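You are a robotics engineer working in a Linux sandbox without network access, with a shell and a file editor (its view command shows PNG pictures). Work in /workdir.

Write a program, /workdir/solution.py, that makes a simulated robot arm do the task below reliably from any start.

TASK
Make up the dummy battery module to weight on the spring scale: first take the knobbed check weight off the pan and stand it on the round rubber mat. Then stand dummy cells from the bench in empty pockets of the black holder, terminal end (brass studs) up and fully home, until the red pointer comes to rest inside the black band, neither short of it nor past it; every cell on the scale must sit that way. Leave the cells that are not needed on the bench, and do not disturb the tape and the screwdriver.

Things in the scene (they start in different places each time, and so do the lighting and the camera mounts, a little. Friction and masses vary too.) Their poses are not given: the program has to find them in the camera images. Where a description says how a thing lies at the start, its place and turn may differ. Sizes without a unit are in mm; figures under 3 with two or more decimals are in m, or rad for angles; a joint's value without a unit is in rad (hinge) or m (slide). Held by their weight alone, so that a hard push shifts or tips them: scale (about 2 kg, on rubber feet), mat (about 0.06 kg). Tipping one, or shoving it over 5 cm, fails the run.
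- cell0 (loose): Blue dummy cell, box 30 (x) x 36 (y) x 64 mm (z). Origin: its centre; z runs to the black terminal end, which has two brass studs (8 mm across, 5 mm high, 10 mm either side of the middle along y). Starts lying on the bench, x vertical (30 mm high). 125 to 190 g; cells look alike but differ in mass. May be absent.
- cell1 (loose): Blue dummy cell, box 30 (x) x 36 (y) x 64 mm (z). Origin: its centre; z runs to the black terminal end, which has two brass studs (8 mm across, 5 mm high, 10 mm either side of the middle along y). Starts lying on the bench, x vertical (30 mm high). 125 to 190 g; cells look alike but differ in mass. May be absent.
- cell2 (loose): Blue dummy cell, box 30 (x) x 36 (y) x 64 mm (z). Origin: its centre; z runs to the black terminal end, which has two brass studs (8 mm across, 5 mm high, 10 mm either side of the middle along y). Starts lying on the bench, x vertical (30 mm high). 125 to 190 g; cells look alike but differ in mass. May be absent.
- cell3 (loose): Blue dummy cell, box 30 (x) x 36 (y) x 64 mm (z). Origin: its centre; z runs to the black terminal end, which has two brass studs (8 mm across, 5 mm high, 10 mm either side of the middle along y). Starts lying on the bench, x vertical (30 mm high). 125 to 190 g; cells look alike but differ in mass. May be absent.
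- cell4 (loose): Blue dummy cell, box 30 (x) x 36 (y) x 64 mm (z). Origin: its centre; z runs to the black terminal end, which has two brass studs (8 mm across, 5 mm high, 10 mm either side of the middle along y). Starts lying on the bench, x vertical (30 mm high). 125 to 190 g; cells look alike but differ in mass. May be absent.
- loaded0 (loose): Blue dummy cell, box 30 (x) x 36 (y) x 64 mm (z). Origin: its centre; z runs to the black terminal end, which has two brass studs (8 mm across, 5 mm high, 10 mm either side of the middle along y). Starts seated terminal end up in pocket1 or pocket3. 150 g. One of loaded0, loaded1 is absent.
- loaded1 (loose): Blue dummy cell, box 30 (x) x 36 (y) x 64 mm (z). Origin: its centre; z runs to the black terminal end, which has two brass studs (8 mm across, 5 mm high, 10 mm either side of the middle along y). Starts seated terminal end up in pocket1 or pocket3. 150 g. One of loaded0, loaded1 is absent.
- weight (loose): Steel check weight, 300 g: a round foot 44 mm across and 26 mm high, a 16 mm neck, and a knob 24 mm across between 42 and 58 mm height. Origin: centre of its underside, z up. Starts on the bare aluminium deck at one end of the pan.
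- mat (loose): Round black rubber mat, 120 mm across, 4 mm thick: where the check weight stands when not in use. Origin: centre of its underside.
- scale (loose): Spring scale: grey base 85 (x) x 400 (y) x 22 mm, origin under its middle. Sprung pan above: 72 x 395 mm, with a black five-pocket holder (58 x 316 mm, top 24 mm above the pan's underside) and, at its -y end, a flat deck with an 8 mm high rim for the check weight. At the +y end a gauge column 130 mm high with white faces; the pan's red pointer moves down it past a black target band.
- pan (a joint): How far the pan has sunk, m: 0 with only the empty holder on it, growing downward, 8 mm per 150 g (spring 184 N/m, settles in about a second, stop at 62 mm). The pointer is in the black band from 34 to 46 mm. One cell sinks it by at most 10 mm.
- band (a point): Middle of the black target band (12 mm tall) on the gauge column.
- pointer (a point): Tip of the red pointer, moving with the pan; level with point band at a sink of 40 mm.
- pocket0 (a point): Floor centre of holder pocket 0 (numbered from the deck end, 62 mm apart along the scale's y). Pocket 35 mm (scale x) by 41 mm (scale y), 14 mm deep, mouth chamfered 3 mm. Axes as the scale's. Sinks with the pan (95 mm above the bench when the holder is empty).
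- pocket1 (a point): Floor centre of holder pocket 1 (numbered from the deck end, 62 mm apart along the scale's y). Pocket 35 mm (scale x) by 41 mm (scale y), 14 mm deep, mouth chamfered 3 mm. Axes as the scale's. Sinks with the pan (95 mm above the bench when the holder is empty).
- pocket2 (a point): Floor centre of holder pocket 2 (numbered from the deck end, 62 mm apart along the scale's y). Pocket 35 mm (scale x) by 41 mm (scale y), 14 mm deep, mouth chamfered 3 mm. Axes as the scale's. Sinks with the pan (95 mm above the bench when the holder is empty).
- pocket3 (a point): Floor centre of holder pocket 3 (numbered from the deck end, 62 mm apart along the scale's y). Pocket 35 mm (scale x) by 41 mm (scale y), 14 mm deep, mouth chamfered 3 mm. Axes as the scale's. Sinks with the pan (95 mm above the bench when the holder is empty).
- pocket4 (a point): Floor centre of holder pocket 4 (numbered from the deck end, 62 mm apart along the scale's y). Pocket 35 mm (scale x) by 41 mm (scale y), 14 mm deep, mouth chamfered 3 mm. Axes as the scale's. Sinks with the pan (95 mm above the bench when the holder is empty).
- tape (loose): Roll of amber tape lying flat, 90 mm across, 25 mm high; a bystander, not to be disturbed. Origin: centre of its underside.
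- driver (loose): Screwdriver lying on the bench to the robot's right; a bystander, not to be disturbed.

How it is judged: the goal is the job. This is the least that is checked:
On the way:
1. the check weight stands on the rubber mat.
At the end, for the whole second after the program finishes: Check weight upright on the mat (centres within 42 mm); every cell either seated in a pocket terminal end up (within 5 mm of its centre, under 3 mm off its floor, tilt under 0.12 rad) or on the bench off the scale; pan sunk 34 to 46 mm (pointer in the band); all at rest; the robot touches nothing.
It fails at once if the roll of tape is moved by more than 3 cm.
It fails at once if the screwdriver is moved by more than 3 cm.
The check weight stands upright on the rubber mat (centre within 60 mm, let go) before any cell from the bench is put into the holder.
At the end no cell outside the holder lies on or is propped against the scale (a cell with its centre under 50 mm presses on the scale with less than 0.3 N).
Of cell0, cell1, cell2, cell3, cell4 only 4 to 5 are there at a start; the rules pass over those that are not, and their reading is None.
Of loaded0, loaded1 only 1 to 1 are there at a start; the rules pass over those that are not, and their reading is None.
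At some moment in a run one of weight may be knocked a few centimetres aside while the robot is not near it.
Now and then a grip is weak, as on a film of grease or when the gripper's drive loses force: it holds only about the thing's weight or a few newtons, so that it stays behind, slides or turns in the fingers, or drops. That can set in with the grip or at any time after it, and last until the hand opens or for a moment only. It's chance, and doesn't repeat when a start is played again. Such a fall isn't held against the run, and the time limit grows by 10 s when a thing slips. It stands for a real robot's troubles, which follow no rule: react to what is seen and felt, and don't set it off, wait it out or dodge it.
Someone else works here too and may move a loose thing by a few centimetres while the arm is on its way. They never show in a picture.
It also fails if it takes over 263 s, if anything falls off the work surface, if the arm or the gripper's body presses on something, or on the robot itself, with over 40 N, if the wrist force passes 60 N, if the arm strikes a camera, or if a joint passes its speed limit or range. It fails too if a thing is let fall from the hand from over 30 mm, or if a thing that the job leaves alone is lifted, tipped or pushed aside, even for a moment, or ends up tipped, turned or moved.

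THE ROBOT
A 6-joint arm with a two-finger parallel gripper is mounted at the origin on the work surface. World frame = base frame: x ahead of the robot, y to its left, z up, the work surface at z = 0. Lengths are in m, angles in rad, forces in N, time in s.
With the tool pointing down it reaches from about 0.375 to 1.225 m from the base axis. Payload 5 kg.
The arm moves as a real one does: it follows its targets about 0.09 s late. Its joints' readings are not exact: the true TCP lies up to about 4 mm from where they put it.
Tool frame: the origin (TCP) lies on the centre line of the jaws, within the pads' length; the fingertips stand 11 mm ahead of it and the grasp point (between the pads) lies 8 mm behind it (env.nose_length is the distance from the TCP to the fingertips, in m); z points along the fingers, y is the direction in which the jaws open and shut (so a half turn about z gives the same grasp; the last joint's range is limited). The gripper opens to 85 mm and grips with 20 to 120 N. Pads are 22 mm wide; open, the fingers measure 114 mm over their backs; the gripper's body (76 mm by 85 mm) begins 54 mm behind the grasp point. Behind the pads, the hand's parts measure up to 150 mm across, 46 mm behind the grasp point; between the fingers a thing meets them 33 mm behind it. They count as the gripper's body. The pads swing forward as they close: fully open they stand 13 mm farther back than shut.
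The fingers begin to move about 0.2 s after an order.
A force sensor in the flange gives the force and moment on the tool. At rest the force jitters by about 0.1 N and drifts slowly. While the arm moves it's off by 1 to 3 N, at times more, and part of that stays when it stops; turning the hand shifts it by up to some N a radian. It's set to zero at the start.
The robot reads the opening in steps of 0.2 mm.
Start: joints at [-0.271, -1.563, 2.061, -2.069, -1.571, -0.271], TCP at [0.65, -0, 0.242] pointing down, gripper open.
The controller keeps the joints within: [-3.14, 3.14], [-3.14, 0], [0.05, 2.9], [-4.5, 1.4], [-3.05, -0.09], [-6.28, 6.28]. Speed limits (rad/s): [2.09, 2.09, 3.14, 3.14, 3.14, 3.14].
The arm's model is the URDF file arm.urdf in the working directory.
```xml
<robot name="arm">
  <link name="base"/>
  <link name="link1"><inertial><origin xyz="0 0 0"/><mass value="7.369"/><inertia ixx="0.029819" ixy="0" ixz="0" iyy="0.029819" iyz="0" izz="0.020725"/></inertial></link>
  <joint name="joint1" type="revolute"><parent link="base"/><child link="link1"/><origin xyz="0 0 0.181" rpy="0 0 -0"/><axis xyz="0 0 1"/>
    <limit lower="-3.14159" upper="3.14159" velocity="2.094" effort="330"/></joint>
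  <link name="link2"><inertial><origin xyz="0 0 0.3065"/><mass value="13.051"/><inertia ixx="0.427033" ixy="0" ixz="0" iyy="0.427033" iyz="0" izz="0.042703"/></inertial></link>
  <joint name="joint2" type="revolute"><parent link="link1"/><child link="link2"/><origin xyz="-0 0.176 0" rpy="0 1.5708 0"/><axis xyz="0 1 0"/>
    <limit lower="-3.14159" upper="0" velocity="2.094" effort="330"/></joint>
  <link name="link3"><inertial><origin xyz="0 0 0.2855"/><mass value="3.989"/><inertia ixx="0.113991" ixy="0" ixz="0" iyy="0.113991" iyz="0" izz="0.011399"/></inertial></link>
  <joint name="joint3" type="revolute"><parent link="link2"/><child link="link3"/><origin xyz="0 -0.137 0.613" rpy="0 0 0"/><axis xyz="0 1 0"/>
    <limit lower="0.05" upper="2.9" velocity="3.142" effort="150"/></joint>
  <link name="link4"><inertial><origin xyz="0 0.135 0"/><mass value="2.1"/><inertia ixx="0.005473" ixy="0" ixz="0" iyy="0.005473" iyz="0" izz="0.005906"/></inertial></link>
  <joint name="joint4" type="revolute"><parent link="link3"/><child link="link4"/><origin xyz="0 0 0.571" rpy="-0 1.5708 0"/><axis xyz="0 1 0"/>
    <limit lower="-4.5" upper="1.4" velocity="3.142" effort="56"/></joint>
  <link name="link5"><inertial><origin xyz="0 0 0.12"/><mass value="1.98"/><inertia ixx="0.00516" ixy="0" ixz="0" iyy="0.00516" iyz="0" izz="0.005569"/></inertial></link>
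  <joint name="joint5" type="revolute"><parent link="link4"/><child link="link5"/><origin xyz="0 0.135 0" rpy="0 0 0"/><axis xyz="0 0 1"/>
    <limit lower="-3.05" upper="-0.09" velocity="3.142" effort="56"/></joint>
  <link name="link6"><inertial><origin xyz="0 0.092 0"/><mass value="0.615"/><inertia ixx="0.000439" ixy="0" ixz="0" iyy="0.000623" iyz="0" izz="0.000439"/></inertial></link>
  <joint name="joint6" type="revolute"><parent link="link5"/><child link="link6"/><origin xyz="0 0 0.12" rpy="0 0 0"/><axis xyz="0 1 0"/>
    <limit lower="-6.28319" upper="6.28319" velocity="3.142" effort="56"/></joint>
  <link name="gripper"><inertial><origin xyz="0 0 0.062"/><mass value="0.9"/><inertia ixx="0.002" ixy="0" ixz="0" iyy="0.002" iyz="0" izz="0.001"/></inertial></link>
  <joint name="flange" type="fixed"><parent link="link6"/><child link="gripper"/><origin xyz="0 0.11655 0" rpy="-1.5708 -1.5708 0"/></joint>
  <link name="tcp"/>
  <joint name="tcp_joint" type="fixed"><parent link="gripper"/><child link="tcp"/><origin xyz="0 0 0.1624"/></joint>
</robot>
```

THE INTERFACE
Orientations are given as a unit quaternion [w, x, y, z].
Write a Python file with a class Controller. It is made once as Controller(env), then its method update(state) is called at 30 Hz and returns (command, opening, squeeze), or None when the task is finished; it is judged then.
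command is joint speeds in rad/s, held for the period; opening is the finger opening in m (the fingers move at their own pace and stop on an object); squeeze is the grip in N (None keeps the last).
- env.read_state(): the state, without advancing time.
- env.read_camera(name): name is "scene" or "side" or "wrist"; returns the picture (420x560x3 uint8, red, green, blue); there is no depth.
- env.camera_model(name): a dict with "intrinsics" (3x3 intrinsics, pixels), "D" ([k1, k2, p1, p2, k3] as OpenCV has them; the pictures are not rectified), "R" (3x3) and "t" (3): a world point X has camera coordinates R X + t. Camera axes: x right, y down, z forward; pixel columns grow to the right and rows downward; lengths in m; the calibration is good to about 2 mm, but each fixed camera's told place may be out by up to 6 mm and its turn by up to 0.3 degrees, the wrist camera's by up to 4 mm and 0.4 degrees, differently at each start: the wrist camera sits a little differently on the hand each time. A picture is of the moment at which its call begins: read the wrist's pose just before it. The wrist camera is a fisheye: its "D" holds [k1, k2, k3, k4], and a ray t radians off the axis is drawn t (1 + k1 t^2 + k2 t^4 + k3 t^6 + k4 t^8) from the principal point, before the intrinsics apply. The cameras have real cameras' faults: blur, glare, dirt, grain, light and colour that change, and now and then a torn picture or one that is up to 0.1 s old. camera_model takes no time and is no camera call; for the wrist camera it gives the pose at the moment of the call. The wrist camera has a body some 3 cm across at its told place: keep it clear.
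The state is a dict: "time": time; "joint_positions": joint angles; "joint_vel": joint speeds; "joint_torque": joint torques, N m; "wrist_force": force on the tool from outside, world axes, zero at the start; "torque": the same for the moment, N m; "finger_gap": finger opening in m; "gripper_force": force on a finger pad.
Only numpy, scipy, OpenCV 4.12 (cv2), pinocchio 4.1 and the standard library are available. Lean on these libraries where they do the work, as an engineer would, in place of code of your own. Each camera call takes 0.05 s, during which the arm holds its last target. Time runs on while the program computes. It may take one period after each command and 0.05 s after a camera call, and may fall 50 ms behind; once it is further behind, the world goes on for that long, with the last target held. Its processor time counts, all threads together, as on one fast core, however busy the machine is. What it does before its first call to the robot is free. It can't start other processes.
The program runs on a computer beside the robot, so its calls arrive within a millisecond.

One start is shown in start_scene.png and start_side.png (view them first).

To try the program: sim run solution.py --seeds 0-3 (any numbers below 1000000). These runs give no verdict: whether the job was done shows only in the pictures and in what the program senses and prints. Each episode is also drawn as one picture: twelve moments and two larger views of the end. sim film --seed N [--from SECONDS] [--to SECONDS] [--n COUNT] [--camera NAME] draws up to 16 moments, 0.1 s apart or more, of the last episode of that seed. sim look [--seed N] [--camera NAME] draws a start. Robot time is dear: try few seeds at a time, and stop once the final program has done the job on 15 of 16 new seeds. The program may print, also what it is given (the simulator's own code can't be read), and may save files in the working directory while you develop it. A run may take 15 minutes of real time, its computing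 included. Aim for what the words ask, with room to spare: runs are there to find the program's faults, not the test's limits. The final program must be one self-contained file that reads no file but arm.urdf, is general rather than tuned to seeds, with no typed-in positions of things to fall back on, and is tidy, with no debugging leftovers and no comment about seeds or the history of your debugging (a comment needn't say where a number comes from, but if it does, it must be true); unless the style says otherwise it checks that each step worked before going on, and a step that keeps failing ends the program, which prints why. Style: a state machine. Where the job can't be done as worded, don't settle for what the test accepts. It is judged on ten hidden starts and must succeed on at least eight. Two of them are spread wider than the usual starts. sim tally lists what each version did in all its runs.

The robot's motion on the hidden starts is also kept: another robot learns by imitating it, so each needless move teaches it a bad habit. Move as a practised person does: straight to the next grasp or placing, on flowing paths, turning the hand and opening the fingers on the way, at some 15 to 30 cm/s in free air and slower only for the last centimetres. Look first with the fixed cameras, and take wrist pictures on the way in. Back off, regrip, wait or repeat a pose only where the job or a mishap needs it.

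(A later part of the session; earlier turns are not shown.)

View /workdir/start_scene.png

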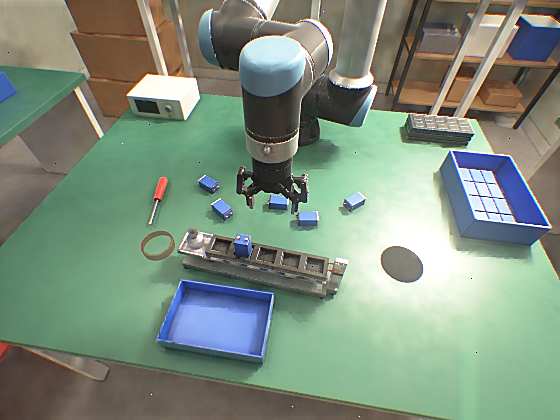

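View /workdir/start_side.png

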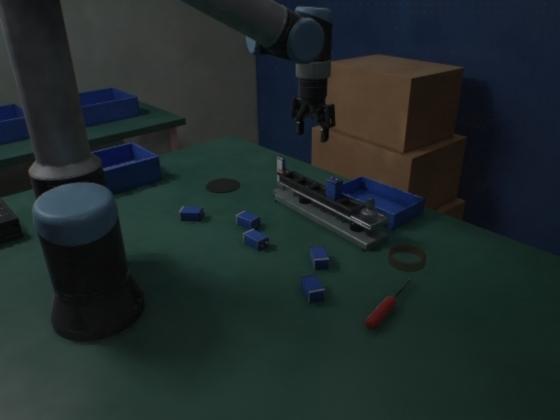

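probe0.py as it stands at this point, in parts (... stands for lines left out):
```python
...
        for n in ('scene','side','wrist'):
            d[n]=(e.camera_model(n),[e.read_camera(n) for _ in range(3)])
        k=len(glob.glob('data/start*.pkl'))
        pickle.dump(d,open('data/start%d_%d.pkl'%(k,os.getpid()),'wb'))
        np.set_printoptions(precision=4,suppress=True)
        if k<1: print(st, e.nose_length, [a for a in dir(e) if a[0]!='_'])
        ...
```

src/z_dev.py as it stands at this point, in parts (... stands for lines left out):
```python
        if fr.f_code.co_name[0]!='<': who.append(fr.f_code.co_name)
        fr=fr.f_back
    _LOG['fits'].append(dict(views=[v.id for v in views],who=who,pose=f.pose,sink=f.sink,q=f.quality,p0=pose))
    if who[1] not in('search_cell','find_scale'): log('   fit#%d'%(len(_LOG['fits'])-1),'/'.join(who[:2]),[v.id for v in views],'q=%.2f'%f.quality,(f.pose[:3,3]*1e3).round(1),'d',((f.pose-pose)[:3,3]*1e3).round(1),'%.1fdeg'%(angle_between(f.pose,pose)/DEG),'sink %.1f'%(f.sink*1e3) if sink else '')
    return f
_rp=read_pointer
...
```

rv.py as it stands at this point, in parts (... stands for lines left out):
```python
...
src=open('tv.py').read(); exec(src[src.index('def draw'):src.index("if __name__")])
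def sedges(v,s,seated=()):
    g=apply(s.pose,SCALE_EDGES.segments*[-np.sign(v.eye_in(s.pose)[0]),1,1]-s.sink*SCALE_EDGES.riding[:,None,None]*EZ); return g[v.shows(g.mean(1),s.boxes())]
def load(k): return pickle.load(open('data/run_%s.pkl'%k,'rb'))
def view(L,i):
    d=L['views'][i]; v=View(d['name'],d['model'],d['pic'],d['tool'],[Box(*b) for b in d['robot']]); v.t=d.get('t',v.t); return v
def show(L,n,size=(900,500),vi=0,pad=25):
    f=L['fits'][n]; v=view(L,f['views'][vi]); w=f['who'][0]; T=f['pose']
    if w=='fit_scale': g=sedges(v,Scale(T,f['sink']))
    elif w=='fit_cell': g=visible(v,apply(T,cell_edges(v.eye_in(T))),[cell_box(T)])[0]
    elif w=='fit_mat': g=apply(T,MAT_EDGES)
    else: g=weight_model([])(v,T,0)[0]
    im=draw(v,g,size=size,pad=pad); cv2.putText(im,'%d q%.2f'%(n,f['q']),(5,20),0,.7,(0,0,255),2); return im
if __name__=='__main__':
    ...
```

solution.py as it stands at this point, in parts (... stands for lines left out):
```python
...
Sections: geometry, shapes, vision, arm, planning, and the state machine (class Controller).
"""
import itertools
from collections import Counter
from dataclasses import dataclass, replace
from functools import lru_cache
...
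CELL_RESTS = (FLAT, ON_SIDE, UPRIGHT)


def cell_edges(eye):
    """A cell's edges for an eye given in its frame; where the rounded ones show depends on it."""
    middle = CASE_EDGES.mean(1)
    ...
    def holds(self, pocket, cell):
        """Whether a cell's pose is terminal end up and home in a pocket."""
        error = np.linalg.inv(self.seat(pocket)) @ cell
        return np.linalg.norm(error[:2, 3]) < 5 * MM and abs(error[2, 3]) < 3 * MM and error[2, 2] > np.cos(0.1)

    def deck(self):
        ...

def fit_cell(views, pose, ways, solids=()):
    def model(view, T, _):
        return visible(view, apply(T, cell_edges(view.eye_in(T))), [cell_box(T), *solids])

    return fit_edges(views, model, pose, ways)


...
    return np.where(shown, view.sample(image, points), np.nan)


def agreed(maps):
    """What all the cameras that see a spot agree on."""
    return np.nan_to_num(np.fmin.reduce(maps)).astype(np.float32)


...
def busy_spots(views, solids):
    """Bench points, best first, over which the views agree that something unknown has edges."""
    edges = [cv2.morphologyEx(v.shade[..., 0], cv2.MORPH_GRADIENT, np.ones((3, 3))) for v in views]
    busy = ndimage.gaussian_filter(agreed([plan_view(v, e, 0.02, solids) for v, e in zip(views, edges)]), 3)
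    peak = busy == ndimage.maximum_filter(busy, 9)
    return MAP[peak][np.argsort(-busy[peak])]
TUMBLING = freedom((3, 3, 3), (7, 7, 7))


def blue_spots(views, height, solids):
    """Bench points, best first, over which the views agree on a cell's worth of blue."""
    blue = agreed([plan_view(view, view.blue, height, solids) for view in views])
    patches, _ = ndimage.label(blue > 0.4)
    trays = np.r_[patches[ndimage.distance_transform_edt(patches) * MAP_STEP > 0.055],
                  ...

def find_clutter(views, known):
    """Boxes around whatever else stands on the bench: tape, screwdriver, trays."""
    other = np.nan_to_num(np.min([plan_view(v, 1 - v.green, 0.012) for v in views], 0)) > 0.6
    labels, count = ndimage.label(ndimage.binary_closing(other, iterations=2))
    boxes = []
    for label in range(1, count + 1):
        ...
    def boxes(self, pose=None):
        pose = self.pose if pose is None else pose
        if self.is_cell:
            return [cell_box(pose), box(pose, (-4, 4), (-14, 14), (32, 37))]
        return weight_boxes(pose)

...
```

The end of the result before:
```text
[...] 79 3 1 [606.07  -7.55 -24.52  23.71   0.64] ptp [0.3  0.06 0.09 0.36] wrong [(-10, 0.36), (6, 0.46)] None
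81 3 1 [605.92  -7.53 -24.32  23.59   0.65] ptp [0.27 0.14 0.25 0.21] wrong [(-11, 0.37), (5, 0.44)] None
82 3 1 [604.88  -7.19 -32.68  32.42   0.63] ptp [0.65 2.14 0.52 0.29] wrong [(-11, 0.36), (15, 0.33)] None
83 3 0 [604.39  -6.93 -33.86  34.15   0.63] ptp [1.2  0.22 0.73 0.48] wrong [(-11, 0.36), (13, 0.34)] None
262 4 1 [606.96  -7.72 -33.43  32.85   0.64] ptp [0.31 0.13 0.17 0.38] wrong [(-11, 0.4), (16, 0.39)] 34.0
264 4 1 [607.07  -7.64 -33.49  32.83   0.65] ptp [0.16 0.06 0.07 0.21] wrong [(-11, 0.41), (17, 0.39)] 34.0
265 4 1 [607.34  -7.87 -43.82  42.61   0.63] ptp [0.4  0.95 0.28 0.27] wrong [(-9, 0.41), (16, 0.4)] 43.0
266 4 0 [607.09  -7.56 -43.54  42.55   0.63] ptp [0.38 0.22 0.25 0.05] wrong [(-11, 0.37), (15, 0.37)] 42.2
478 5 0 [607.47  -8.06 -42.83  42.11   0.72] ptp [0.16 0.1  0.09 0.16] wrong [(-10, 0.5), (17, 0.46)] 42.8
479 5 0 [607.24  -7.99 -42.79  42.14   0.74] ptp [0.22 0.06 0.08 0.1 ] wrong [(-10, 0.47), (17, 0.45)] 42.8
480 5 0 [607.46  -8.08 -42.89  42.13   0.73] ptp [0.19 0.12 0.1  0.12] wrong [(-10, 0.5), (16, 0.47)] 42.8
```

```bash
cd /workdir; python3 - <<'E'
from rv import *
for k in ('97168','19730'):
    T=load(k)['ticks']; F=np.array([t['wrist_force'] for t in T]); d=np.linalg.norm(F[6:]-np.array([F[i:i+4].mean(0) for i in range(len(F)-6)]),axis=1)
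    print([(round(T[i+6]['time'],1),T[i+6]['name'],round(d[i],1)) for i in np.where(d>5)[0]])
E
python3 - <<'E'
from ed import *
f=F('a_geom'); f.s=f.s.replace("21.5)","22.2)").replace("y, -0.3)","y, 0.4)")
f.sub("from collections import Counter","from collections import Counter, deque")
f.sub("abs(error[2, 3]) < 3 * MM and error","-6 * MM < error[2, 3] < 3 * MM and error")
f.sub("def cell_edges(eye):",'''def stud_boxes(T, radius=4):
    return [box(T, (-radius, radius), (y - radius, y + radius), (32, 37)) for y in (-10, 10)]


def cell_edges(eye):''').save()
F('b_vision').sub("[cell_box(T), *solids])\n\n    return fit_edges","[cell_box(T), *stud_boxes(T, 3.2), *solids])\n\n    return fit_edges").save()
F('d_arm').sub("box(pose, (-4, 4), (-14, 14), (32, 37))]","*stud_boxes(pose)]").save()
f=F('c_cells')
f.sub("""    other = np.nan_to_num(np.min([plan_view(v, 1 - v.green, 0.012) for v in views], 0)) > 0.6
""","""    other = agreed([plan_view(v, 1 - v.green, 0.012, known) for v in views], 2) > 0.6
""").sub("""    blue = agreed([plan_view(view, view.blue, height, solids) for view in views])""","""    blue = agreed([plan_view(view, view.blue, height, solids) for view in views], witnesses)""").sub("def blue_spots(views, height, solids):","def blue_spots(views, height, solids, witnesses):").save()
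F('b_vision').sub('''def agreed(maps):
    """What all the cameras that see a spot agree on."""
    return np.nan_to_num(np.fmin.reduce(maps)).astype(np.float32)''','''def agreed(maps, witnesses=1):
    """What all the cameras that see a spot agree on, if there are enough of them."""
    seen = np.isfinite(maps).sum(0) >= witnesses
    return np.where(seen, np.fmin.reduce(maps), 0).astype(np.float32)''').sub("for v, e in zip(views, edges)]), 3)","for v, e in zip(views, edges)], 2), 3)").save()
E
cat > src/e_ctl.py <<'E'

# -------------------------------------------------------------------------- state machine

SQUEEZE = 60.0
HOVER = 26 * MM             # a cell waits this far over its seat, 12 mm clear of the holder
CELL_SINK = 8.4 * MM        # what an average cell adds
WEIGHT_SINK = 0.3 * SINK_PER_KG
START_SINK = 0.45 * SINK_PER_KG
ENOUGH = BAND_SINK - BAND_HALF + 1.5 * MM    # short of this, one more cell still fits in the band
WELL_ON_MAT = 34 * MM       # the weight's whole foot is on the mat, with a margin
BUMP_FORCE = 9.0
MAX_SETBACKS = 5


class GiveUp(Exception):
    pass


class World:
    """What is known of the things on the bench, and the ways to bring it up to date."""

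    def __init__(self, scale):
        self.scale = scale
        self.mat = self.weight = self.held = None
        self.cells, self.seated, self.clutter = [], [], []    # cells: those that lie loose
        self.cell_count = 0
        self.disturbed = False    # after a mishap cells may lie anyhow and anywhere

    def free_pockets(self):
        return [pocket for pocket in range(5) if pocket not in self.seated]

    def add_sink(self, change):
        self.scale = replace(self.scale, sink=self.scale.sink + change)

    def scale_boxes(self):
        return self.scale.boxes() + [cell_box(self.scale.seat(p)) for p in self.seated]

    def solids(self, but=None):
        things = [t for t in [self.weight, *self.cells] if t and t is not but and t is not self.held]
        return self.scale_boxes() + [b for thing in things for b in thing.boxes()]

    def obstacles(self, but=None):
        studs = [b for p in self.seated for b in stud_boxes(self.scale.seat(p))]
        return self.solids(but) + studs + self.clutter

    def mat_box(self):
        return box(self.mat, (-55, 55), (-55, 55), (0, 4))

    def on_scale(self, thing):
        """Whether a thing lies on the scale or may touch it."""
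        points = np.concatenate([outline(b, 0.012) for b in thing.boxes()])
        return gap_to(self.scale_boxes(), points).min() < 5 * MM

    def weight_is_on_mat(self):
        return stands(self.weight.pose) and distance(self.weight.pose, self.mat) < WELL_ON_MAT

    def sight_scale(self, view, extra_sink=0.0, shift=2.5):
        """The scale as a wrist picture has it, the arm's errors included, and the fit's quality."""
        expected = replace(self.scale, sink=self.scale.sink + extra_sink)
        return fit_scale([view], expected, self.seated, freedom((shift, shift, shift), (0.2, 0.2, 0.5), 2.5))

    def scale_has_moved(self, views):
        near, quality = fit_scale(views, self.scale, self.seated, freedom((2, 2, 1), (0, 0, 0.5), 1))
        far, better = fit_scale(views, self.scale, self.seated, freedom((14, 14, 1), (0, 0, 3), 1))
        return max(quality, better) < 0.4 or (better > quality + 0.04 and distance(near.pose, far.pose) > 6 * MM)

    def find_scale(self, views):
        """Finds the scale and the pan's height afresh; whether that worked."""
        if self.scale_has_moved(views):
            rough, _ = find_scale(views, self.scale.sink)
            scale, quality = fit_scale(views, rough, self.seated, freedom((3, 3, 0), (0, 0, 1), 2))
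            if quality < 0.45:
                return False
            self.scale = scale
        fits = [fit_scale(views, replace(self.scale, sink=sink), self.seated, freedom((2, 2, 1), (0, 0, 0.5), 4))
                for sink in np.arange(8, 60, 8) * MM]
        scale, quality = max(fits, key=lambda fit: fit[1])
        self.scale = replace(self.scale, sink=scale.sink)
        return quality > 0.45

    def blue_pockets(self, views):
        return [p for p in range(5) if (cell_cover(views, self.scale.seat(p), self.scale.boxes()) or 0) > 0]

    def find_seated(self, views):
        """Lists the pockets in which a cell is home."""
        filled, self.seated = self.blue_pockets(views), []
        for pocket in filled:
            solids = self.scale.boxes() + [cell_box(self.scale.seat(p)) for p in filled if p != pocket]
            fit = fit_cell(views, self.scale.seat(pocket), SEATING, solids)
            if fit.quality > 0.5 and self.scale.holds(pocket, fit.pose):
                self.seated.append(pocket)

    def find_cells(self, views):
        """Lists the cells that are not seated: first where they were, then wherever blue is left."""
        solids = self.scale_boxes() + (self.weight.boxes() if self.weight else [])
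        known, self.cells = self.cells, []

        def claimed():
            return [cell_box(cell.pose) for cell in self.cells]

        def admit(fit, fallen):
            covers = [cell_cover([view], fit.pose, solids + self.clutter, claimed()) for view in views]
            covers = [cover for cover in covers if cover is not None] or [0]
            apart = gap_to(claimed() + solids + self.clutter, fit.pose[None, :3, 3])[0] > 8 * MM
            if apart and fit.quality > 0.55 and min(covers) > -0.2 and max(covers) > 0.4:
                self.cells.append(Thing(True, with_terminal(views, fit.pose, solids + claimed()), fallen))

        for cell in known:
            if all(cell_cover([view], cell.pose, solids) is None for view in views):
                self.cells.append(cell)
            elif not cell.fallen:
                fit = fit_cell(views, cell.pose, SLIDING, solids)
                if fit.quality > 0.65:
                    admit(fit, False)
        heights = [0.018] + [HOLDER_TOP * MM - self.scale.sink + 0.016] * self.disturbed
        for height in heights:
            screens = solids + self.clutter + claimed()
            for spot in blue_spots(views, height, screens, 2 if known else 1)[:8] + height * EZ:
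                off_scale = height > heights[0] and gap_to(self.scale.boxes(), spot[None])[0] > 0.03
                if off_scale or gap_to(claimed() + self.clutter + [BENCH], spot[None])[0] < 10 * MM:
                    continue
                if self.disturbed:
                    admit(self.search_fallen(views, spot, solids, claimed()), True)
                else:
                    trials = resting_trials(spot * [1, 1, 0], [FLAT], 0.02, 0.005)
                    admit(search_cell(views, trials, SLIDING, solids, claimed(), 2), False)
        self.cell_count = max(self.cell_count, len(self.cells) + len(self.seated))

    def search_fallen(self, views, centre, solids, claimed):
        """A cell in any attitude; one resting squarely on the bench or the holder is likelier."""
        on_holder = centre[2] > 0.045 and gap_to(self.scale.boxes(), centre[None])[0] < 0.04
        level = centre * [1, 1, 0] + on_holder * (HOLDER_TOP * MM - self.scale.sink) * EZ
        square = search_cell(views, resting_trials(level, CELL_RESTS, 0.025, 0.005), SLIDING, solids, claimed, 2)
        middle = square.pose[:3, 3]
        if gap_to(solids + claimed + self.clutter, middle[None])[0] > 0.04:
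            return square
        askew = search_cell(views, askew_trials(middle, 0.016, 0.008), TUMBLING, solids, claimed, 6)
        lowest = outline(cell_box(askew.pose))[:, 2].min()
        return askew if askew.quality > square.quality + 0.06 and lowest > -4 * MM else square

    def search_weight(self, views, spots, reach, lying=False):
        """The weight on the deck or near one of some bench points, or None."""
        solids, deck, fits = self.solids(self.weight), self.scale.deck(), []
        for spot in spots:
            on_mat = np.linalg.norm(spot[:2] - self.mat[:2, 3]) < MAT_RADIUS
            ground = spot * [1, 1, 0] + on_mat * MAT_TOP * EZ
            if np.linalg.norm(spot[:2] - deck[:2, 3]) < 0.05:
                fits.append(locate_weight(views, deck, 0.021, solids))
            fits.append(locate_weight(views, frame(ground), reach, solids))
            for yaw in np.arange(0, 360, 20) * DEG if lying else ():
                pose = frame(ground + 22 * MM * EZ, turn(EZ, yaw) @ FLAT) @ frame(-20 * MM * EZ)
                fits.append(locate_weight(views, pose, min(reach, 0.018), solids))
        fit = max(fits, key=lambda f: f.quality + 0.05 * stands(f.pose), default=None)
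        return Thing(False, fit.pose, not stands(fit.pose)) if fit and fit.quality > 0.55 else None

    def find_weight(self, views):
        """Finds the weight after a fall; whether that worked."""
        last = self.weight.pose[:3, 3]
        found = self.search_weight(views, [last], 0.07)
        if not found:
            spots = busy_spots(views, self.solids(self.weight) + self.clutter)
            spots = spots[np.linalg.norm((spots - last)[:, :2], axis=1) < 0.35]
            found = self.search_weight(views, spots[:3], 0.02, lying=True)
        self.weight = found or self.weight
        return bool(found)

    def follow(self, view, thing):
        """A thing's pose if it is still about where it was, or None."""
        solids = self.solids(thing)
        if not thing.is_cell:
            fit = locate_weight([view], thing.pose, 0.012, solids)
            return fit.pose if fit.quality > 0.55 else None
        fit = fit_cell([view], thing.pose, freedom((3.5, 3.5, 1.5), (0, 0, 5)), solids)
        if fit.quality > 0.62 and (cell_cover([view], fit.pose, solids) or 0) > -0.3:
            return with_terminal([view], fit.pose, solids)
        return None

    def search(self, view, thing):
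        """A thing's pose after a wider search in a wrist picture, or None."""
        centre = thing.pose[:3, 3]
        if not thing.is_cell:
            centre = apply(thing.pose, 20 * MM * EZ)
            found = self.search_weight([view], [centre], 0.06, thing.fallen)
            return found and found.pose
        solids = self.scale_boxes()
        claimed = [cell_box(cell.pose) for cell in self.cells if cell is not thing]
        if thing.fallen:
            fit = self.search_fallen([view], centre, solids, claimed)
        else:
            trials = resting_trials(centre * [1, 1, 0], [FLAT], 0.06, 0.006)
            fit = search_cell([view], trials, SLIDING, solids, claimed)
        if fit.quality > 0.55 and (cell_cover([view], fit.pose, solids, claimed) or 0) > -0.3:
            return with_terminal([view], fit.pose, solids)
        return None

    def resting_poses(self, held_pose):
        """Where and how the held thing could be put down, best first."""
        if not self.held.is_cell:
            poses = [frame(self.mat[:3, 3] + MAT_TOP * EZ, turn(EZ, a * DEG)) for a in range(0, 360, 15)]
            return sorted(poses, key=lambda T: angle_between(T, held_pose))
        spots = MAP[::4, ::4].reshape(-1, 3) + 0.015 * EZ
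        radius = np.linalg.norm(spots, axis=1)
        room = np.minimum(gap_to(self.obstacles() + [self.mat_box()], spots),
                          gap_to(self.scale.boxes(), spots) - 0.03)
        merit = np.minimum(room, 0.08) * 6 - np.linalg.norm(spots - held_pose[:3, 3], axis=1)
        usable = (room > 0.045) & (radius > 0.45) & (radius < np.linalg.norm(self.scale.pose[:3, 3]))
        spots = spots[usable][np.argsort(-merit[usable])][:12:4] * [1, 1, 0]
        rests = [(FLAT, 0), (FLAT @ turn(EZ, np.pi), 0), (UPRIGHT, 0.5),
                 (ON_SIDE, 5), (ON_SIDE @ turn(EZ, np.pi), 5)]
        options = []
        for (rest, cost), yaw, spot in itertools.product(rests, np.arange(0, 360, 30) * DEG, spots):
            pose = frame(spot + half_height(rest) * EZ, turn(EZ, yaw) @ rest)
            along = pose[:3, 1 if rest is UPRIGHT else 2] @ self.scale.pose[:3, 1]
            options.append((cost + 3 * (1 - abs(along)) + 0.3 * angle_between(pose, held_pose), pose))
        return [pose for _, pose in sorted(options, key=lambda option: option[0])]


class Controller:
    """Each state is a generator that yields once a period and returns the next state.

    first_look -> choose -> reach -> grip -> carry -> seat -> weigh -> choose ... -> inspect
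                                          `-> put_down -> choose
    A thing lost from the hand interrupts any state with recover, a bump with back_off; these and
    every failed check lead, by stand_back if a better view is needed, to survey and choose.
    """

    def __init__(self, env):
        self.env = env
        self.state = env.read_state()
        self.arm = Arm(self.state["joint_positions"])
        wrist = env.camera_model("wrist")
        eye = -np.array(wrist["R"]).T @ np.array(wrist["t"])
        self.planner = Planner(self.arm, apply(np.linalg.inv(self.arm.path.goal), eye))
        self.opening = 0.085
        self.camera_offset = {}
        self.world = self.target = self.grasp = self.pocket = None
        self.in_hand = None         # the held thing's pose in the tool's frame
        self.in_hand_spread = 0.0   # how well that is known, mm
        self.slipped = False        # the pads' force has sagged since it was measured
        self.recent = deque(maxlen=10)
        self.watch_from = np.inf    # from this time on the hand should touch nothing
        self.setbacks = Counter()
        self.activity = self.first_look()

    def update(self, state):
        self.state = state
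        self.recent.append((np.array(state["wrist_force"]), self.arm.path.pose()))
        if self.world and self.world.held:
            self.slipped |= state["gripper_force"] < 0.7 * SQUEEZE
            if state["finger_gap"] < 0.5 * self.grasp.width:
                self.enter(self.recover)
        if state["time"] > self.watch_from and self.is_bumped():
            self.enter(self.back_off)
        try:
            while True:
                try:
                    next(self.activity)
                    return self.arm.command(), self.opening, SQUEEZE
                except StopIteration as finished:
                    if finished.value is None:
                        return None
                    self.enter(finished.value)
        except GiveUp as reason:
            print(f"Stopped: {reason}.")
            return None

    def enter(self, state):
        self.activity = state()

    def setback(self, what):
        print(f"{self.state['time']:.1f} s: {what}")
        self.setbacks[what] += 1
        if self.setbacks[what] > MAX_SETBACKS:
            raise GiveUp(f"{what}, {self.setbacks[what]} times")

    # ---- sensing

    def force(self):
        return self.recent[-1][0]

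    def is_bumped(self):
        forces = np.array([force for force, _ in self.recent])
        return len(forces) > 7 and (np.linalg.norm(forces[-2:] - forces[-8:-4].mean(0), axis=1) > BUMP_FORCE).all()

    def look(self, name="wrist"):
        state = self.env.read_state()
        model = self.env.camera_model(name)
        picture = self.env.read_camera(name)
        joints = np.array(state["joint_positions"])
        tool = self.arm.tool(joints)
        view = View(name, model, picture, tool, hand_boxes(tool, state["finger_gap"]) + self.arm.links(joints))
        view.correct(self.camera_offset.get(name, 0))
        return view

    def look_around(self):
        return [self.look(name) for name in ("wrist", "scene", "side")]

    def with_load(self, view):
        """The view, knowing that the held thing hides part of it."""
        view.robot += self.world.held.boxes(view.tool @ self.in_hand)
        return view

    def measure_held(self, view):
        """Measures how the cell sits between the fingers; whether that worked.  It is taken to
        sit as before unless the pads have sagged or the picture says plainly otherwise."""
        axes, pose = view.tool[:3, :3], view.tool @ self.in_hand
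        sliding = freedom((3, 1, 3), (0.5, 4, 0.5), axes=axes)
        firm = fit_cell([view], pose, freedom([self.in_hand_spread] * 3, (0.4, 0.4, 0.4), axes=axes))
        loose = fit_cell([view], pose, sliding)
        fit = loose if self.slipped or loose.quality > firm.quality + 0.08 else firm
        if fit.quality < 0.65 or (cell_cover([view], fit.pose) or 0) < 0.3:
            rotations = [turn(axes[:, 1], a * DEG) @ pose[:3, :3] for a in range(-90, 90, 8)]
            positions = apply(view.tool, grid(span(0.036, 0.004), [0.0], span(0.032, 0.004) + 0.008))
            fit = max(fit, search_cell([view], [(rotations, positions)], sliding, [], keep=6),
                      key=lambda f: f.quality)
        if fit.quality < 0.55:
            return False
        self.in_hand = np.linalg.inv(view.tool) @ with_terminal([view], fit.pose)
        self.in_hand_spread, self.slipped = 0.4 if fit is firm else 1.0, False
        return True

    def read_gauge(self):
        """Reads the pointer against the band until it has come to rest; the pan's height above
        the base serves as a check, and in its stead where the column is hidden."""
        yield from self.settle()
        readings = []
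        for _ in range(12):
            view = self.look()
            seen, quality = self.world.sight_scale(view)
            if quality > 0.5:
                sink = read_pointer(view, seen, [cell_box(seen.seat(p)) for p in self.world.seated])
                agrees = sink is not None and abs(sink - seen.sink) < 3 * MM
                readings.append((2 * sink + seen.sink) / 3 if agrees else seen.sink)
                self.world.scale = replace(self.world.scale, sink=np.median(readings[-3:]))
            if len(readings) > 2 and np.ptp(readings[-3:]) < 0.8 * MM:
                return
            yield

    # ---- moving

    def wait(self, seconds):
        end = self.state["time"] + seconds
        while self.state["time"] < end:
            yield

    def until_left(self, seconds):
        while self.arm.path.remaining > seconds:
            yield

    def settle(self):
        yield from self.until_left(0)
        yield from self.wait(ARM_LAG)

    def travel(self, goal, entries=()):
        """Sets off for a goal on a clear route; whether there is one."""
        held = self.world.held.boxes(self.in_hand) if self.world.held else ()
        points = self.planner.load(self.state["finger_gap"] if held else self.opening, held)
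        entries = [*entries, 0 * EZ, 0.04 * EZ, 0.1 * EZ]
        path = self.planner.route(goal, points, self.world.obstacles(), entries)
        if path:
            self.arm.path, self.watch_from = path, self.state["time"] + 0.6
        return bool(path)

    def stop_dead(self):
        self.arm.stop_at(self.arm.tool(np.array(self.state["joint_positions"])))

    def guarded(self, limit, left=0.0):
        """Follows the path, but stops dead if the force changes by a limit; whether it did."""
        before, self.watch_from = self.force(), np.inf
        while self.arm.path.remaining > left:
            yield
            if np.linalg.norm(self.force() - before) > limit:
                self.stop_dead()
                return True
        return False

    def release(self, opening):
        self.world.held, self.opening = None, opening
        end = self.state["time"] + 1.0
        while self.state["finger_gap"] < opening - 2 * MM and self.state["time"] < end:
            yield

    def withdraw(self):
        self.arm.path.add(backed_off(self.arm.path.goal, STANDOFF), 0.8)

    def rise(self, height):
        self.arm.path.add(shifted(self.arm.path.goal, height * EZ), 0.75)

    def seating_pose(self, scale):
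        """The tool's pose with the held cell home in the chosen pocket, or None if the cell sits
        in the fingers in a way that does not allow it."""
        tool = np.linalg.inv(self.in_hand)
        if abs(tool[1, 1]) < 0.95 or tool[2, 3] < 3 * MM:
            return None
        tools = [scale.seat(self.pocket) @ frame(rotation=turn(EZ, a)) @ tool for a in (0, np.pi)]
        tools.sort(key=lambda T: angle_between(T, self.arm.path.goal) + 2 * unit(T[:2, 3]) @ T[:2, 0])
        points, offset = self.planner.load(self.grasp.width), (self.world.scale.pan - scale.pan)[:3, 3]
        return next((T for T in tools if lean(T) < MAX_LEAN + 3 * DEG and self.planner.room_at(
            [shifted(T, offset + z * EZ) for z in (HOVER, 0)], points, self.world.obstacles()) > 2 * MM), None)

    # ---- states

    def first_look(self):
        """Finds everything, and corrects the cameras' told places on the fingers and the scale."""
        self.camera_offset = {}
        views = wrist, *fixed = self.look_around()
        offset, quality = fit_mount(wrist, self.state["finger_gap"])
        self.camera_offset["wrist"] = offset * (quality > 0.6)
        wrist.correct(self.camera_offset["wrist"])
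        world = self.world = World(find_scale(views, START_SINK)[0])
        world.seated = world.blue_pockets(views)
        world.scale, quality = fit_scale([wrist], world.scale, world.seated, freedom((3, 3, 1), (0, 0, 0.6)))
        for name, view in zip(("scene", "side"), fixed):
            seen, agreement = fit_scale([view], world.scale, world.seated, freedom((5, 5, 4)))
            quality = min(quality, agreement + 0.15)
            self.camera_offset[name] = view.R @ (world.scale.pose - seen.pose)[:3, 3]
            view.correct(self.camera_offset[name])
        mat = fit_mat(views, find_mat(views), 6)
        world.mat = mat.pose
        weight = locate_weight(views, world.scale.deck(), 0.021, world.scale_boxes())
        if min(quality, mat.quality, weight.quality + 0.1) < 0.5 or len(world.seated) != 1:
            self.setback("the scale, the weight or the mat was not found")
            yield from self.wait(0.2)
            return self.first_look
        world.weight = Thing(False, weight.pose)
        world.find_cells(views)
        world.clutter = find_clutter(views, world.solids() + [world.mat_box()])
        return self.choose

    def choose(self):
        """Decides what to fetch next, and how."""
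        world = self.world
        free, sink = world.free_pockets(), world.scale.sink
        strays = [cell for cell in world.cells if world.on_scale(cell)]
        if not world.weight_is_on_mat():
            wanted = [world.weight]
        elif strays:
            wanted = strays
        elif sink > BAND_SINK + BAND_HALF - 0.3 * MM:
            self.setback("the pointer is past the band")
            wanted = [Thing(True, world.scale.seat(world.seated.pop()))]
            world.cells += wanted
        elif sink < ENOUGH and free and world.cells:
            wanted = world.cells
        elif sink < BAND_SINK - BAND_HALF:
            self.setback("the pointer is short of the band and no cell or pocket is left")
            world.disturbed = True
            return self.stand_back
        else:
            return self.inspect
        hand = self.arm.path.goal
        seat = world.scale.seat(free[0]) if free else hand

        def detour(thing):
            return 4 * (distance(hand, thing.pose) + distance(thing.pose, seat)) + thing.fallen

        plans = []
        for thing in sorted(wanted, key=detour):
            if plans and detour(thing) + 0.5 > min(plans)[0]:
                break
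            yield
            grasp = self.planner.grasp(thing, world.obstacles(thing), hand)
            if grasp:
                plans.append((detour(thing) + grasp.cost, len(plans), thing, grasp))
        if not plans:
            self.setback("there is no room for a grasp")
            return self.stand_back
        _, _, self.target, self.grasp = min(plans)
        return self.reach

    def reach(self):
        """Brings the open fingers around the target, aiming by a wrist picture on the way in."""
        world, thing, grasp = self.world, self.target, self.grasp
        aim = thing.pose @ grasp.tool
        if not self.travel(backed_off(aim, STANDOFF)):
            self.setback("there is no clear way to a grasp")
            return self.stand_back
        yield from self.until_left(max(self.arm.path.remaining - 0.6, 0.9))
        self.opening = grasp.opening
        pose = None
        if not thing.fallen:
            yield from self.until_left(0.3)
            self.arm.path.add(aim, 1.15, overlap=0.3)
            yield from self.until_left(0.88)
            pose = world.follow(self.look(), thing)
            if pose is None:
                yield from self.arm.brake()
        flowing = pose is not None
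        if not flowing:
            yield from self.settle()
            pose = world.search(self.look(), thing)
        if pose is None:
            self.setback("a thing was not where it had been seen")
            world.disturbed = thing.fallen = True
            return self.stand_back
        thing.pose = pose
        if not thing.is_cell and world.weight_is_on_mat():
            yield from self.arm.brake()
            return self.choose
        tool = min((pose @ frame(rotation=turn(EZ, a)) @ grasp.tool for a in (0, np.pi)),
                   key=lambda T: angle_between(T, aim))
        if distance(tool, aim) > 9 * MM or angle_between(tool, aim) > 12 * DEG:
            yield from self.arm.brake()
            self.setback("a thing had moved")
            return self.choose
        self.in_hand = np.linalg.inv(tool) @ pose
        self.arm.path.add(tool, 0.5 if flowing else 1.0, overlap=np.inf)
        if (yield from self.guarded(10, left=0.15)):
            self.setback("the fingers met something on the way in")
            world.disturbed = thing.fallen = True
            self.withdraw()
            return self.survey
        return self.grip

    def grip(self):
        """Closes the fingers, checks the width and starts the lift."""
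        world, thing = self.world, self.target
        self.opening = 0.0
        yield from self.until_left(0)
        end = self.state["time"] + 1.5
        while self.state["time"] < end and (self.state["gripper_force"] < 0.7 * SQUEEZE
                                            and self.state["finger_gap"] > 0.5 * self.grasp.width):
            yield
        yield from self.wait(0.06)
        if abs(self.state["finger_gap"] - self.grasp.width + MM) > 3 * MM:
            self.setback("the fingers did not close on the thing")
            world.disturbed = thing.fallen = True
            yield from self.release(max(self.grasp.opening, self.state["finger_gap"] + 8 * MM))
            self.withdraw()
            return self.survey
        if thing.is_cell:
            world.cells.remove(thing)
        world.held, self.in_hand_spread, self.slipped = thing, 2.0, thing.fallen
        on_pan = world.on_scale(thing) and thing.pose[2, 3] > 0.04
        if on_pan:
            world.add_sink(-CELL_SINK if thing.is_cell else -WEIGHT_SINK)
        self.rise(0.05 if on_pan else 0.04)
        return self.carry if thing.is_cell else self.put_down

    def carry(self):
        """Turns the cell upright on the way to a pocket.  The holder is filled from the deck end,
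        which keeps the gauge in sight."""
        world = self.world
        free = world.free_pockets()
        if not free or world.scale.sink >= ENOUGH or not world.weight_is_on_mat():
            return self.put_down
        self.pocket = free[0]
        goal = self.seating_pose(world.scale)
        if goal is None:
            return self.put_down
        inward = world.scale.pose[:3, 0] * -np.sign(world.scale.pose[:3, 0] @ goal[:3, 3])
        if not self.travel(shifted(goal, HOVER * EZ), [0.03 * inward + 0.01 * EZ, 0.07 * inward + 0.02 * EZ]):
            self.setback("there is no clear way to the pocket")
            return self.put_down
        yield from self.until_left(1.15)
        before = self.in_hand
        self.measure_held(self.look())
        if distance(before, self.in_hand) > 7 * MM or angle_between(before, self.in_hand) > 10 * DEG:
            self.setback("the cell shifted in the fingers")
            yield from self.arm.brake()
            return self.carry
        yield from self.until_left(0.8)
        if world.scale_has_moved([self.with_load(self.look("scene"))]):
            yield from self.arm.brake()
            self.setback("the scale had moved")
            world.find_scale([self.with_load(view) for view in self.look_around()])
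            return self.carry
        return self.seat

    def seat(self):
        """Lines the cell up with its pocket, both seen in one picture, and presses it home."""
        world = self.world
        yield from self.settle()
        goals = []
        for _ in range(6):
            view = self.look()
            measured = self.measure_held(view)
            seen, quality = world.sight_scale(self.with_load(view))
            if measured and quality > 0.5:
                goals.append(self.seating_pose(seen))
                if goals[-1] is None:
                    self.rise(0.02)
                    yield from self.until_left(0.2)
                    return self.put_down
                if len(goals) > 1 and distance(*goals[-2:]) < 1.2 * MM:
                    break
            yield
        else:
            self.setback("the cell and its pocket were not seen clearly")
            self.rise(0.02)
            yield from self.settle()
            world.find_scale([self.with_load(view) for view in self.look_around()])
            return self.carry
        world.scale = replace(world.scale, sink=seen.sink)
        goal = shifted(goals[-1], (goals[-2] - goals[-1])[:3, 3] / 2)
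        hover = shifted(goal, HOVER * EZ)
        if distance(hover, view.tool) > 9 * MM or angle_between(hover, view.tool) > 8 * DEG:
            self.setback("the cell was not over its pocket")
            self.rise(max(hover[2, 3] - view.tool[2, 3], 0) + 5 * MM)
            return self.seat if self.travel(hover) else self.put_down
        self.arm.path.add(hover, 0.4)
        self.arm.path.add(shifted(goal, -CELL_SINK * EZ), 1.0, overlap=0.32)
        jammed = yield from self.guarded(9)
        if not jammed:
            # A cell caught on the rim has pushed the pan down by the pocket's depth too.
            view = self.with_load(self.look())
            sights = [world.sight_scale(view, CELL_SINK + extra) for extra in (0, 7 * MM, 14 * MM)]
            jammed = max(sights, key=lambda sight: sight[1])[0].sink > seen.sink + CELL_SINK + 5 * MM
        if jammed:
            self.setback("the cell did not go into its pocket")
            self.slipped = True
            self.arm.path.add(shifted(hover, 5 * MM * EZ), 0.8)
            return self.seat
        yield from self.release(self.grasp.width + 8 * MM)
        return self.weigh

    def weigh(self):
        """Backs away, checking that the cell stayed home and that the pan took its weight."""
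        world = self.world
        self.withdraw()
        yield from self.until_left(0.58)
        others = list(world.seated)
        world.seated.append(self.pocket)
        world.add_sink(CELL_SINK)
        view = self.look()
        seen, quality = world.sight_scale(view, shift=3.5)
        fit = fit_cell([view], seen.seat(self.pocket), SEATING,
                       seen.boxes() + [cell_box(seen.seat(p)) for p in others])
        if (quality < 0.48 or fit.quality < 0.55 or not seen.holds(self.pocket, fit.pose)
                or abs(seen.sink - world.scale.sink) > 5 * MM):
            self.setback("a cell was not seen to stay home")
            world.disturbed = True
            return self.survey
        world.scale = replace(world.scale, sink=seen.sink)
        if seen.sink > ENOUGH - 2.5 * MM:
            yield from self.read_gauge()
        return self.choose

    def put_down(self):
        """Stands the weight on the mat, or lays a cell on the bench to be gripped afresh."""
        world, thing = self.world, self.world.held
        points, near = self.planner.load(self.grasp.opening), 5 * MM * EZ
        for pose in world.resting_poses(self.arm.path.goal @ self.in_hand):
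            goal = pose @ np.linalg.inv(self.in_hand)
            if (lean(goal) < MAX_LEAN
                    and self.planner.room_at([goal, backed_off(goal, STANDOFF)], points, world.obstacles()) > 3 * MM
                    and self.travel(shifted(goal, 0.04 * EZ))):
                break
        else:
            raise GiveUp("there is no room to put down what the hand holds")
        yield from self.until_left(0.3)
        slid = self.slipped * 0.02 * EZ
        self.arm.path.add(shifted(goal, near + slid), 0.85, overlap=0.3)
        if not thing.is_cell:
            yield from self.until_left(0.6)
            mat = fit_mat([self.with_load(self.look())], world.mat, 10)
            if mat.quality < 0.6:
                yield from self.arm.brake()
                self.setback("the mat was not where it had been seen")
                views = self.look_around()
                world.mat = fit_mat(views, find_mat(views), 6).pose
                return self.put_down
            moved, world.mat = (mat.pose - world.mat)[:3, 3], mat.pose
            goal = shifted(goal, moved)
            self.arm.path.add(shifted(goal, near + slid), 0.5 + 8 * np.linalg.norm(moved), overlap=np.inf)
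        if not (yield from self.guarded(5, left=0.3)):
            self.arm.path.add(shifted(goal, -near), 1.2 + 60 * slid[2], overlap=0.3)
            yield from self.guarded(3.5)
        self.arm.path.add(shifted(self.arm.path.goal, 0.3 * MM * EZ), 0.1)
        place = (self.arm.path.goal @ self.in_hand)[:3, 3] * [1, 1, 0] + pose[2, 3] * EZ
        thing.pose, thing.fallen = frame(place, pose[:3, :3]), False
        world.held, self.opening = None, self.grasp.opening
        yield from self.until_left(0)
        if thing.is_cell:
            self.setback("a cell had to be put down on the bench")
            world.cells.append(thing)
        elif len(world.seated) == 1:
            world.find_cells(self.look_around())    # the arm now hides none of them
        yield from self.release(self.opening)
        self.withdraw()
        yield from self.until_left(0.62)
        if world.follow(self.look(), thing) is None:
            self.setback("a thing did not stay as it was put down")
            world.disturbed = thing.fallen = True
            return self.survey
        return self.choose

    def inspect(self):
        """The last check, with the hand clear: the weight may have been knocked meanwhile."""
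        world = self.world
        yield from self.settle()
        views = self.look_around()
        seen, _ = fit_scale(views, world.scale, world.seated, freedom((2, 2, 1), (0, 0, 0.5), 5))
        if abs(seen.sink - world.scale.sink) > 4 * MM or not set(world.seated) <= set(world.blue_pockets(views)):
            self.setback("the holder is not as it was left")
            world.disturbed = True
            return self.stand_back
        mat = fit_mat(views, world.mat, 10, world.solids())
        if mat.quality > 0.5:
            world.mat = mat.pose
        weight = world.search_weight(views, [world.mat[:3, 3]], 0.08)
        if weight is None:
            self.setback("the weight was not seen on the mat")
            world.weight.fallen = True
            return self.stand_back
        world.weight = weight
        if not world.weight_is_on_mat():
            self.setback("the weight had been knocked aside")
            return self.choose
        print(f"Done: {len(world.seated)} cells seated, pointer at {world.scale.sink / MM:.1f} mm.")
        return None

    def recover(self):
        """The fingers have closed on nothing: stops, and lifts the hand off the thing."""
        thing, self.world.held, self.watch_from = self.world.held, None, np.inf
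        thing.pose = self.arm.path.pose() @ self.in_hand
        self.world.disturbed = thing.fallen = True
        self.setback("a thing slipped from the fingers")
        yield from self.arm.brake()
        self.rise(0.04)
        yield from self.until_left(0.3)
        self.opening = self.grasp.opening
        return self.survey

    def back_off(self):
        """Something was touched in what should be free air: retraces the last of the path."""
        self.watch_from, self.world.disturbed = np.inf, True
        self.stop_dead()
        self.arm.path.add(self.recent[0][1], 0.6)
        self.setback("the hand bumped into something")
        self.rise(0.04)
        yield from self.settle()
        if not self.world.held:
            return self.survey
        self.world.find_scale([self.with_load(view) for view in self.look_around()])
        if not self.world.held.is_cell:
            return self.put_down
        self.slipped = True
        self.measure_held(self.look())
        return self.carry

    def stand_back(self):
        """Lifts the hand to look down on the scale, from another side each time."""
        here, scale = self.arm.path.goal, self.world.scale.pose
        self.arm.path.add(frame(np.r_[here[:2, 3], max(here[2, 3], 0.2)], here[:3, :3]))
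        side = 0.12 * (-1) ** self.setbacks.total()
        place = scale[:3, 3] - 0.03 * unit(scale[:3, 3]) + side * scale[:3, 1] + 0.26 * EZ
        self.travel(tool_over(place, unit(here[:3, 0] * [1, 1, 0]), 0))
        yield from self.until_left(0)
        return self.survey

    def survey(self):
        """Finds everything again after a mishap, once it has come to rest."""
        world = self.world
        yield from self.until_left(0)
        yield from self.wait(0.3)
        views = self.look_around()
        if not world.find_scale(views):
            self.setback("the scale was not found")
            return self.stand_back
        world.find_seated(views)
        world.find_cells(views)
        if world.weight.fallen and not world.find_weight(views):
            self.setback("the weight was not found")
            return self.stand_back
        count = len(world.cells) + len(world.seated)
        if count < world.cell_count and self.setbacks["a cell is missing"] < 2:
            self.setback("a cell is missing")
            return self.stand_back
        world.cell_count = count
        if world.scale.sink > ENOUGH - 2.5 * MM:
            yield from self.read_gauge()
        return self.choose
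E
python3 - <<'E'
from ed import *
f=F('z_dev'); f.s=f.s.replace("s.seated","s.world.seated").replace("s.cells","s.world.cells")
f.sub("            pickle.dump(","            for d in _LOG['views']: d['pic']=cv2.imencode('.jpg',d['pic'],[1,98,cv2.IMWRITE_JPEG_SAMPLING_FACTOR,cv2.IMWRITE_JPEG_SAMPLING_FACTOR_444])[1]\n            pickle.dump(")
f.sub("if who[1] not in('search_cell','find_scale')","if who[1] not in('search_cell','find_scale')").save()
s=open('rv.py').read().replace("def load(k): return pickle.load(open('data/run_%s.pkl'%k,'rb'))","def load(k):\n    L=pickle.load(open('data/run_%s.pkl'%k,'rb'))\n    for d in L['views']:\n        if d['pic'].ndim<3: d['pic']=cv2.imdecode(d['pic'],1)\n    return L").replace("g=weight_model([])(v,T,0)[0]","g=weight_model([])(v,T,0).segments")
open('rv.py','w').write(s)
E
sh mk.sh; mkdir -p data/old; mv data/run_* data/old/; time sim run dev.py --seeds 2-5
```

```text
[(8.1, 'put_down', np.float64(19.2)), (8.6, 'put_down', np.float64(30.8)), (8.7, 'put_down', np.float64(16.0)), (8.7, 'put_down', np.float64(5.4)), (8.8, 'put_down', np.float64(9.4)), (8.8, 'put_down', np.float64(11.4)), (8.8, 'put_down', np.float64(13.4)), (8.8, 'put_down', np.float64(7.3)), (12.7, 'grip', np.float64(14.7)), (12.7, 'grip', np.float64(9.2)), (12.7, 'grip', np.float64(9.4)), (12.8, 'carry', np.float64(5.8)), (12.9, 'carry', np.float64(9.8)), (12.9, 'carry', np.float64(10.9)), (12.9, 'carry', np.float64(10.9)), (13.0, 'carry', np.float64(8.3)), (13.0, 'carry', np.float64(6.3)), (20.4, 'grip', np.float64(7.8)), (20.4, 'grip', np.float64(6.4)), (20.4, 'grip', np.float64(5.3)), (20.6, 'carry', np.float64(7.5)), (20.6, 'carry', np.float64(7.8)), (20.6, 'carry', np.float64(7.6)), (20.7, 'carry', np.float64(6.4)), (49.1, 'grip', np.float64(5.2)), (49.1, 'grip', np.float64(5.5)), (49.1, 'carry', np.float64(5.0)), (49.3, 'carry', np.float64(6.9)), (49.3, 'carry', np.float64(6.4)), (49.4, 'carry', np.float64(6.0)), (56.5, 'grip', np.float64(6.4)), (56.6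, 'grip', np.float64(5.8)), (56.8, 'carry', np.float64(6.0)), (56.8, 'carry', np.float64(6.9)), (56.8, 'carry', np.float64(6.7)), (56.9, 'carry', np.float64(5.9)), (60.2, 'seat', np.float64(5.1)), (66.1, 'grip', np.float64(5.3)), (66.2, 'grip', np.float64(6.1)), (66.2, 'grip', np.float64(5.6)), (66.4, 'put_down', np.float64(8.2)), (66.4, 'put_down', np.float64(8.3)), (66.5, 'put_down', np.float64(7.3)), (66.5, 'put_down', np.float64(5.5)), (68.2, 'put_down', np.float64(20.3)), (77.6, 'put_down', np.float64(32.5)), (77.6, 'put_down', np.float64(14.8)), (77.7, 'put_down', np.float64(13.6)), (77.7, 'put_down', np.float64(17.9)), (77.8, 'inspect', np.float64(18.7)), (77.8, 'inspect', np.float64(10.2))]
[(8.2, 'put_down', np.float64(19.4)), (8.7, 'put_down', np.float64(34.5)), (8.8, 'put_down', np.float64(17.1)), (8.8, 'put_down', np.float64(7.2)), (8.9, 'put_down', np.float64(11.5)), (8.9, 'put_down', np.float64(13.0)), (8.9, 'put_down', np.float64(13.8)), (9.0, 'put_down', np.float64(6.6)), (13.1, 'carry', np.float64(5.1)), (13.2, 'carry', np.float64(5.2)), (20.3, 'grip', np.float64(16.1)), (20.4, 'grip', np.float64(9.8)), (20.4, 'grip', np.float64(10.4)), (20.4, 'carry', np.float64(5.8)), (20.5, 'carry', np.float64(10.2)), (20.6, 'carry', np.float64(12.2)), (20.6, 'carry', np.float64(11.7)), (20.6, 'carry', np.float64(9.9)), (20.6, 'carry', np.float64(7.1)), (30.2, 'carry', np.float64(6.0)), (30.3, 'carry', np.float64(6.0)), (47.4, 'grip', np.float64(7.0)), (47.5, 'grip', np.float64(6.7)), (47.5, 'grip', np.float64(7.0)), (47.6, 'carry', np.float64(6.2)), (47.7, 'carry', np.float64(8.3)), (47.7, 'carry', np.float64(8.5)), (47.7, 'carry', np.float64(6.7)), (68.3, 'grip', np.float64(6.0)), (68.4, 'grip', np.float64(7.7)), (68.4, 'grip', np.float64(6.8)), (68.5, 'grip', np.float64(5.1)), (68.6, 'put_down', np.float64(5.2)), (68.6, 'put_down', np.float64(9.7)), (68.7, 'put_down', np.float64(9.3)), (68.7, 'put_down', np.float64(8.5)), (68.7, 'put_down', np.float64(6.2)), (70.4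, 'put_down', np.float64(21.5)), (80.9, 'put_down', np.float64(35.7)), (80.9, 'put_down', np.float64(17.1)), (81.0, 'put_down', np.float64(13.0)), (81.0, 'put_down', np.float64(19.6)), (81.0, 'inspect', np.float64(21.1)), (81.1, 'inspect', np.float64(13.3))]
seed 2: ran (44.35 s, 1.1 s of it while the program computed)
  peaks (forces smoothed over 0.04 s; joint_speed as a share of its limit): {'wrist_N': 22.03, 'joint_speed': 0.69}; upsets: ['mat was moved 19 mm at 6.0 s']
  printed:
    Done: 5 cells seated, pointer at 42.7 mm.
    log 23083
seed 3: ran (47.06 s, 5.29 s of it while the program computed)
  peaks (forces smoothed over 0.04 s; joint_speed as a share of its limit): {'wrist_N': 17.46, 'joint_speed': 0.68}; upsets: ['mat was moved 25 mm at 5.1 s', 'weight knocked at 36.5 s']
  printed:
    37.1 s: the cell did not go into its pocket
    39.8 s: a cell was not seen to stay home
    Done: 5 cells seated, pointer at 40.5 mm.
    log 01527
seed 4: ran (44.32 s, 1.0 s of it while the program computed)
  peaks (forces smoothed over 0.04 s; joint_speed as a share of its limit): {'wrist_N': 23.76, 'joint_speed': 0.69}
  printed:
    38.8 s: the cell did not go into its pocket
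    Done: 5 cells seated, pointer at 40.0 mm.
    log 26462
seed 5: ran (47.98 s, 1.26 s of it while the program computed)
  peaks (forces smoothed over 0.04 s; joint_speed as a share of its limit): {'wrist_N': 29.67, 'joint_speed': 0.69}; upsets: ['weight knocked at 21.4 s']
  printed:
    40.2 s: the weight had been knocked aside
    Done: 5 cells seated, pointer at 39.8 mm.
    log 25262
seed 2 drawn, picture: /workdir/pics/film_15_2.png
seed 3 drawn, picture: /workdir/pics/film_15_3.png
seed 4 drawn, picture: /workdir/pics/film_15_4.png
seed 5 drawn, picture: /workdir/pics/film_15_5.png
4 run

real	0m55.568s
user	0m0.029s
sys	0m0.004s
```

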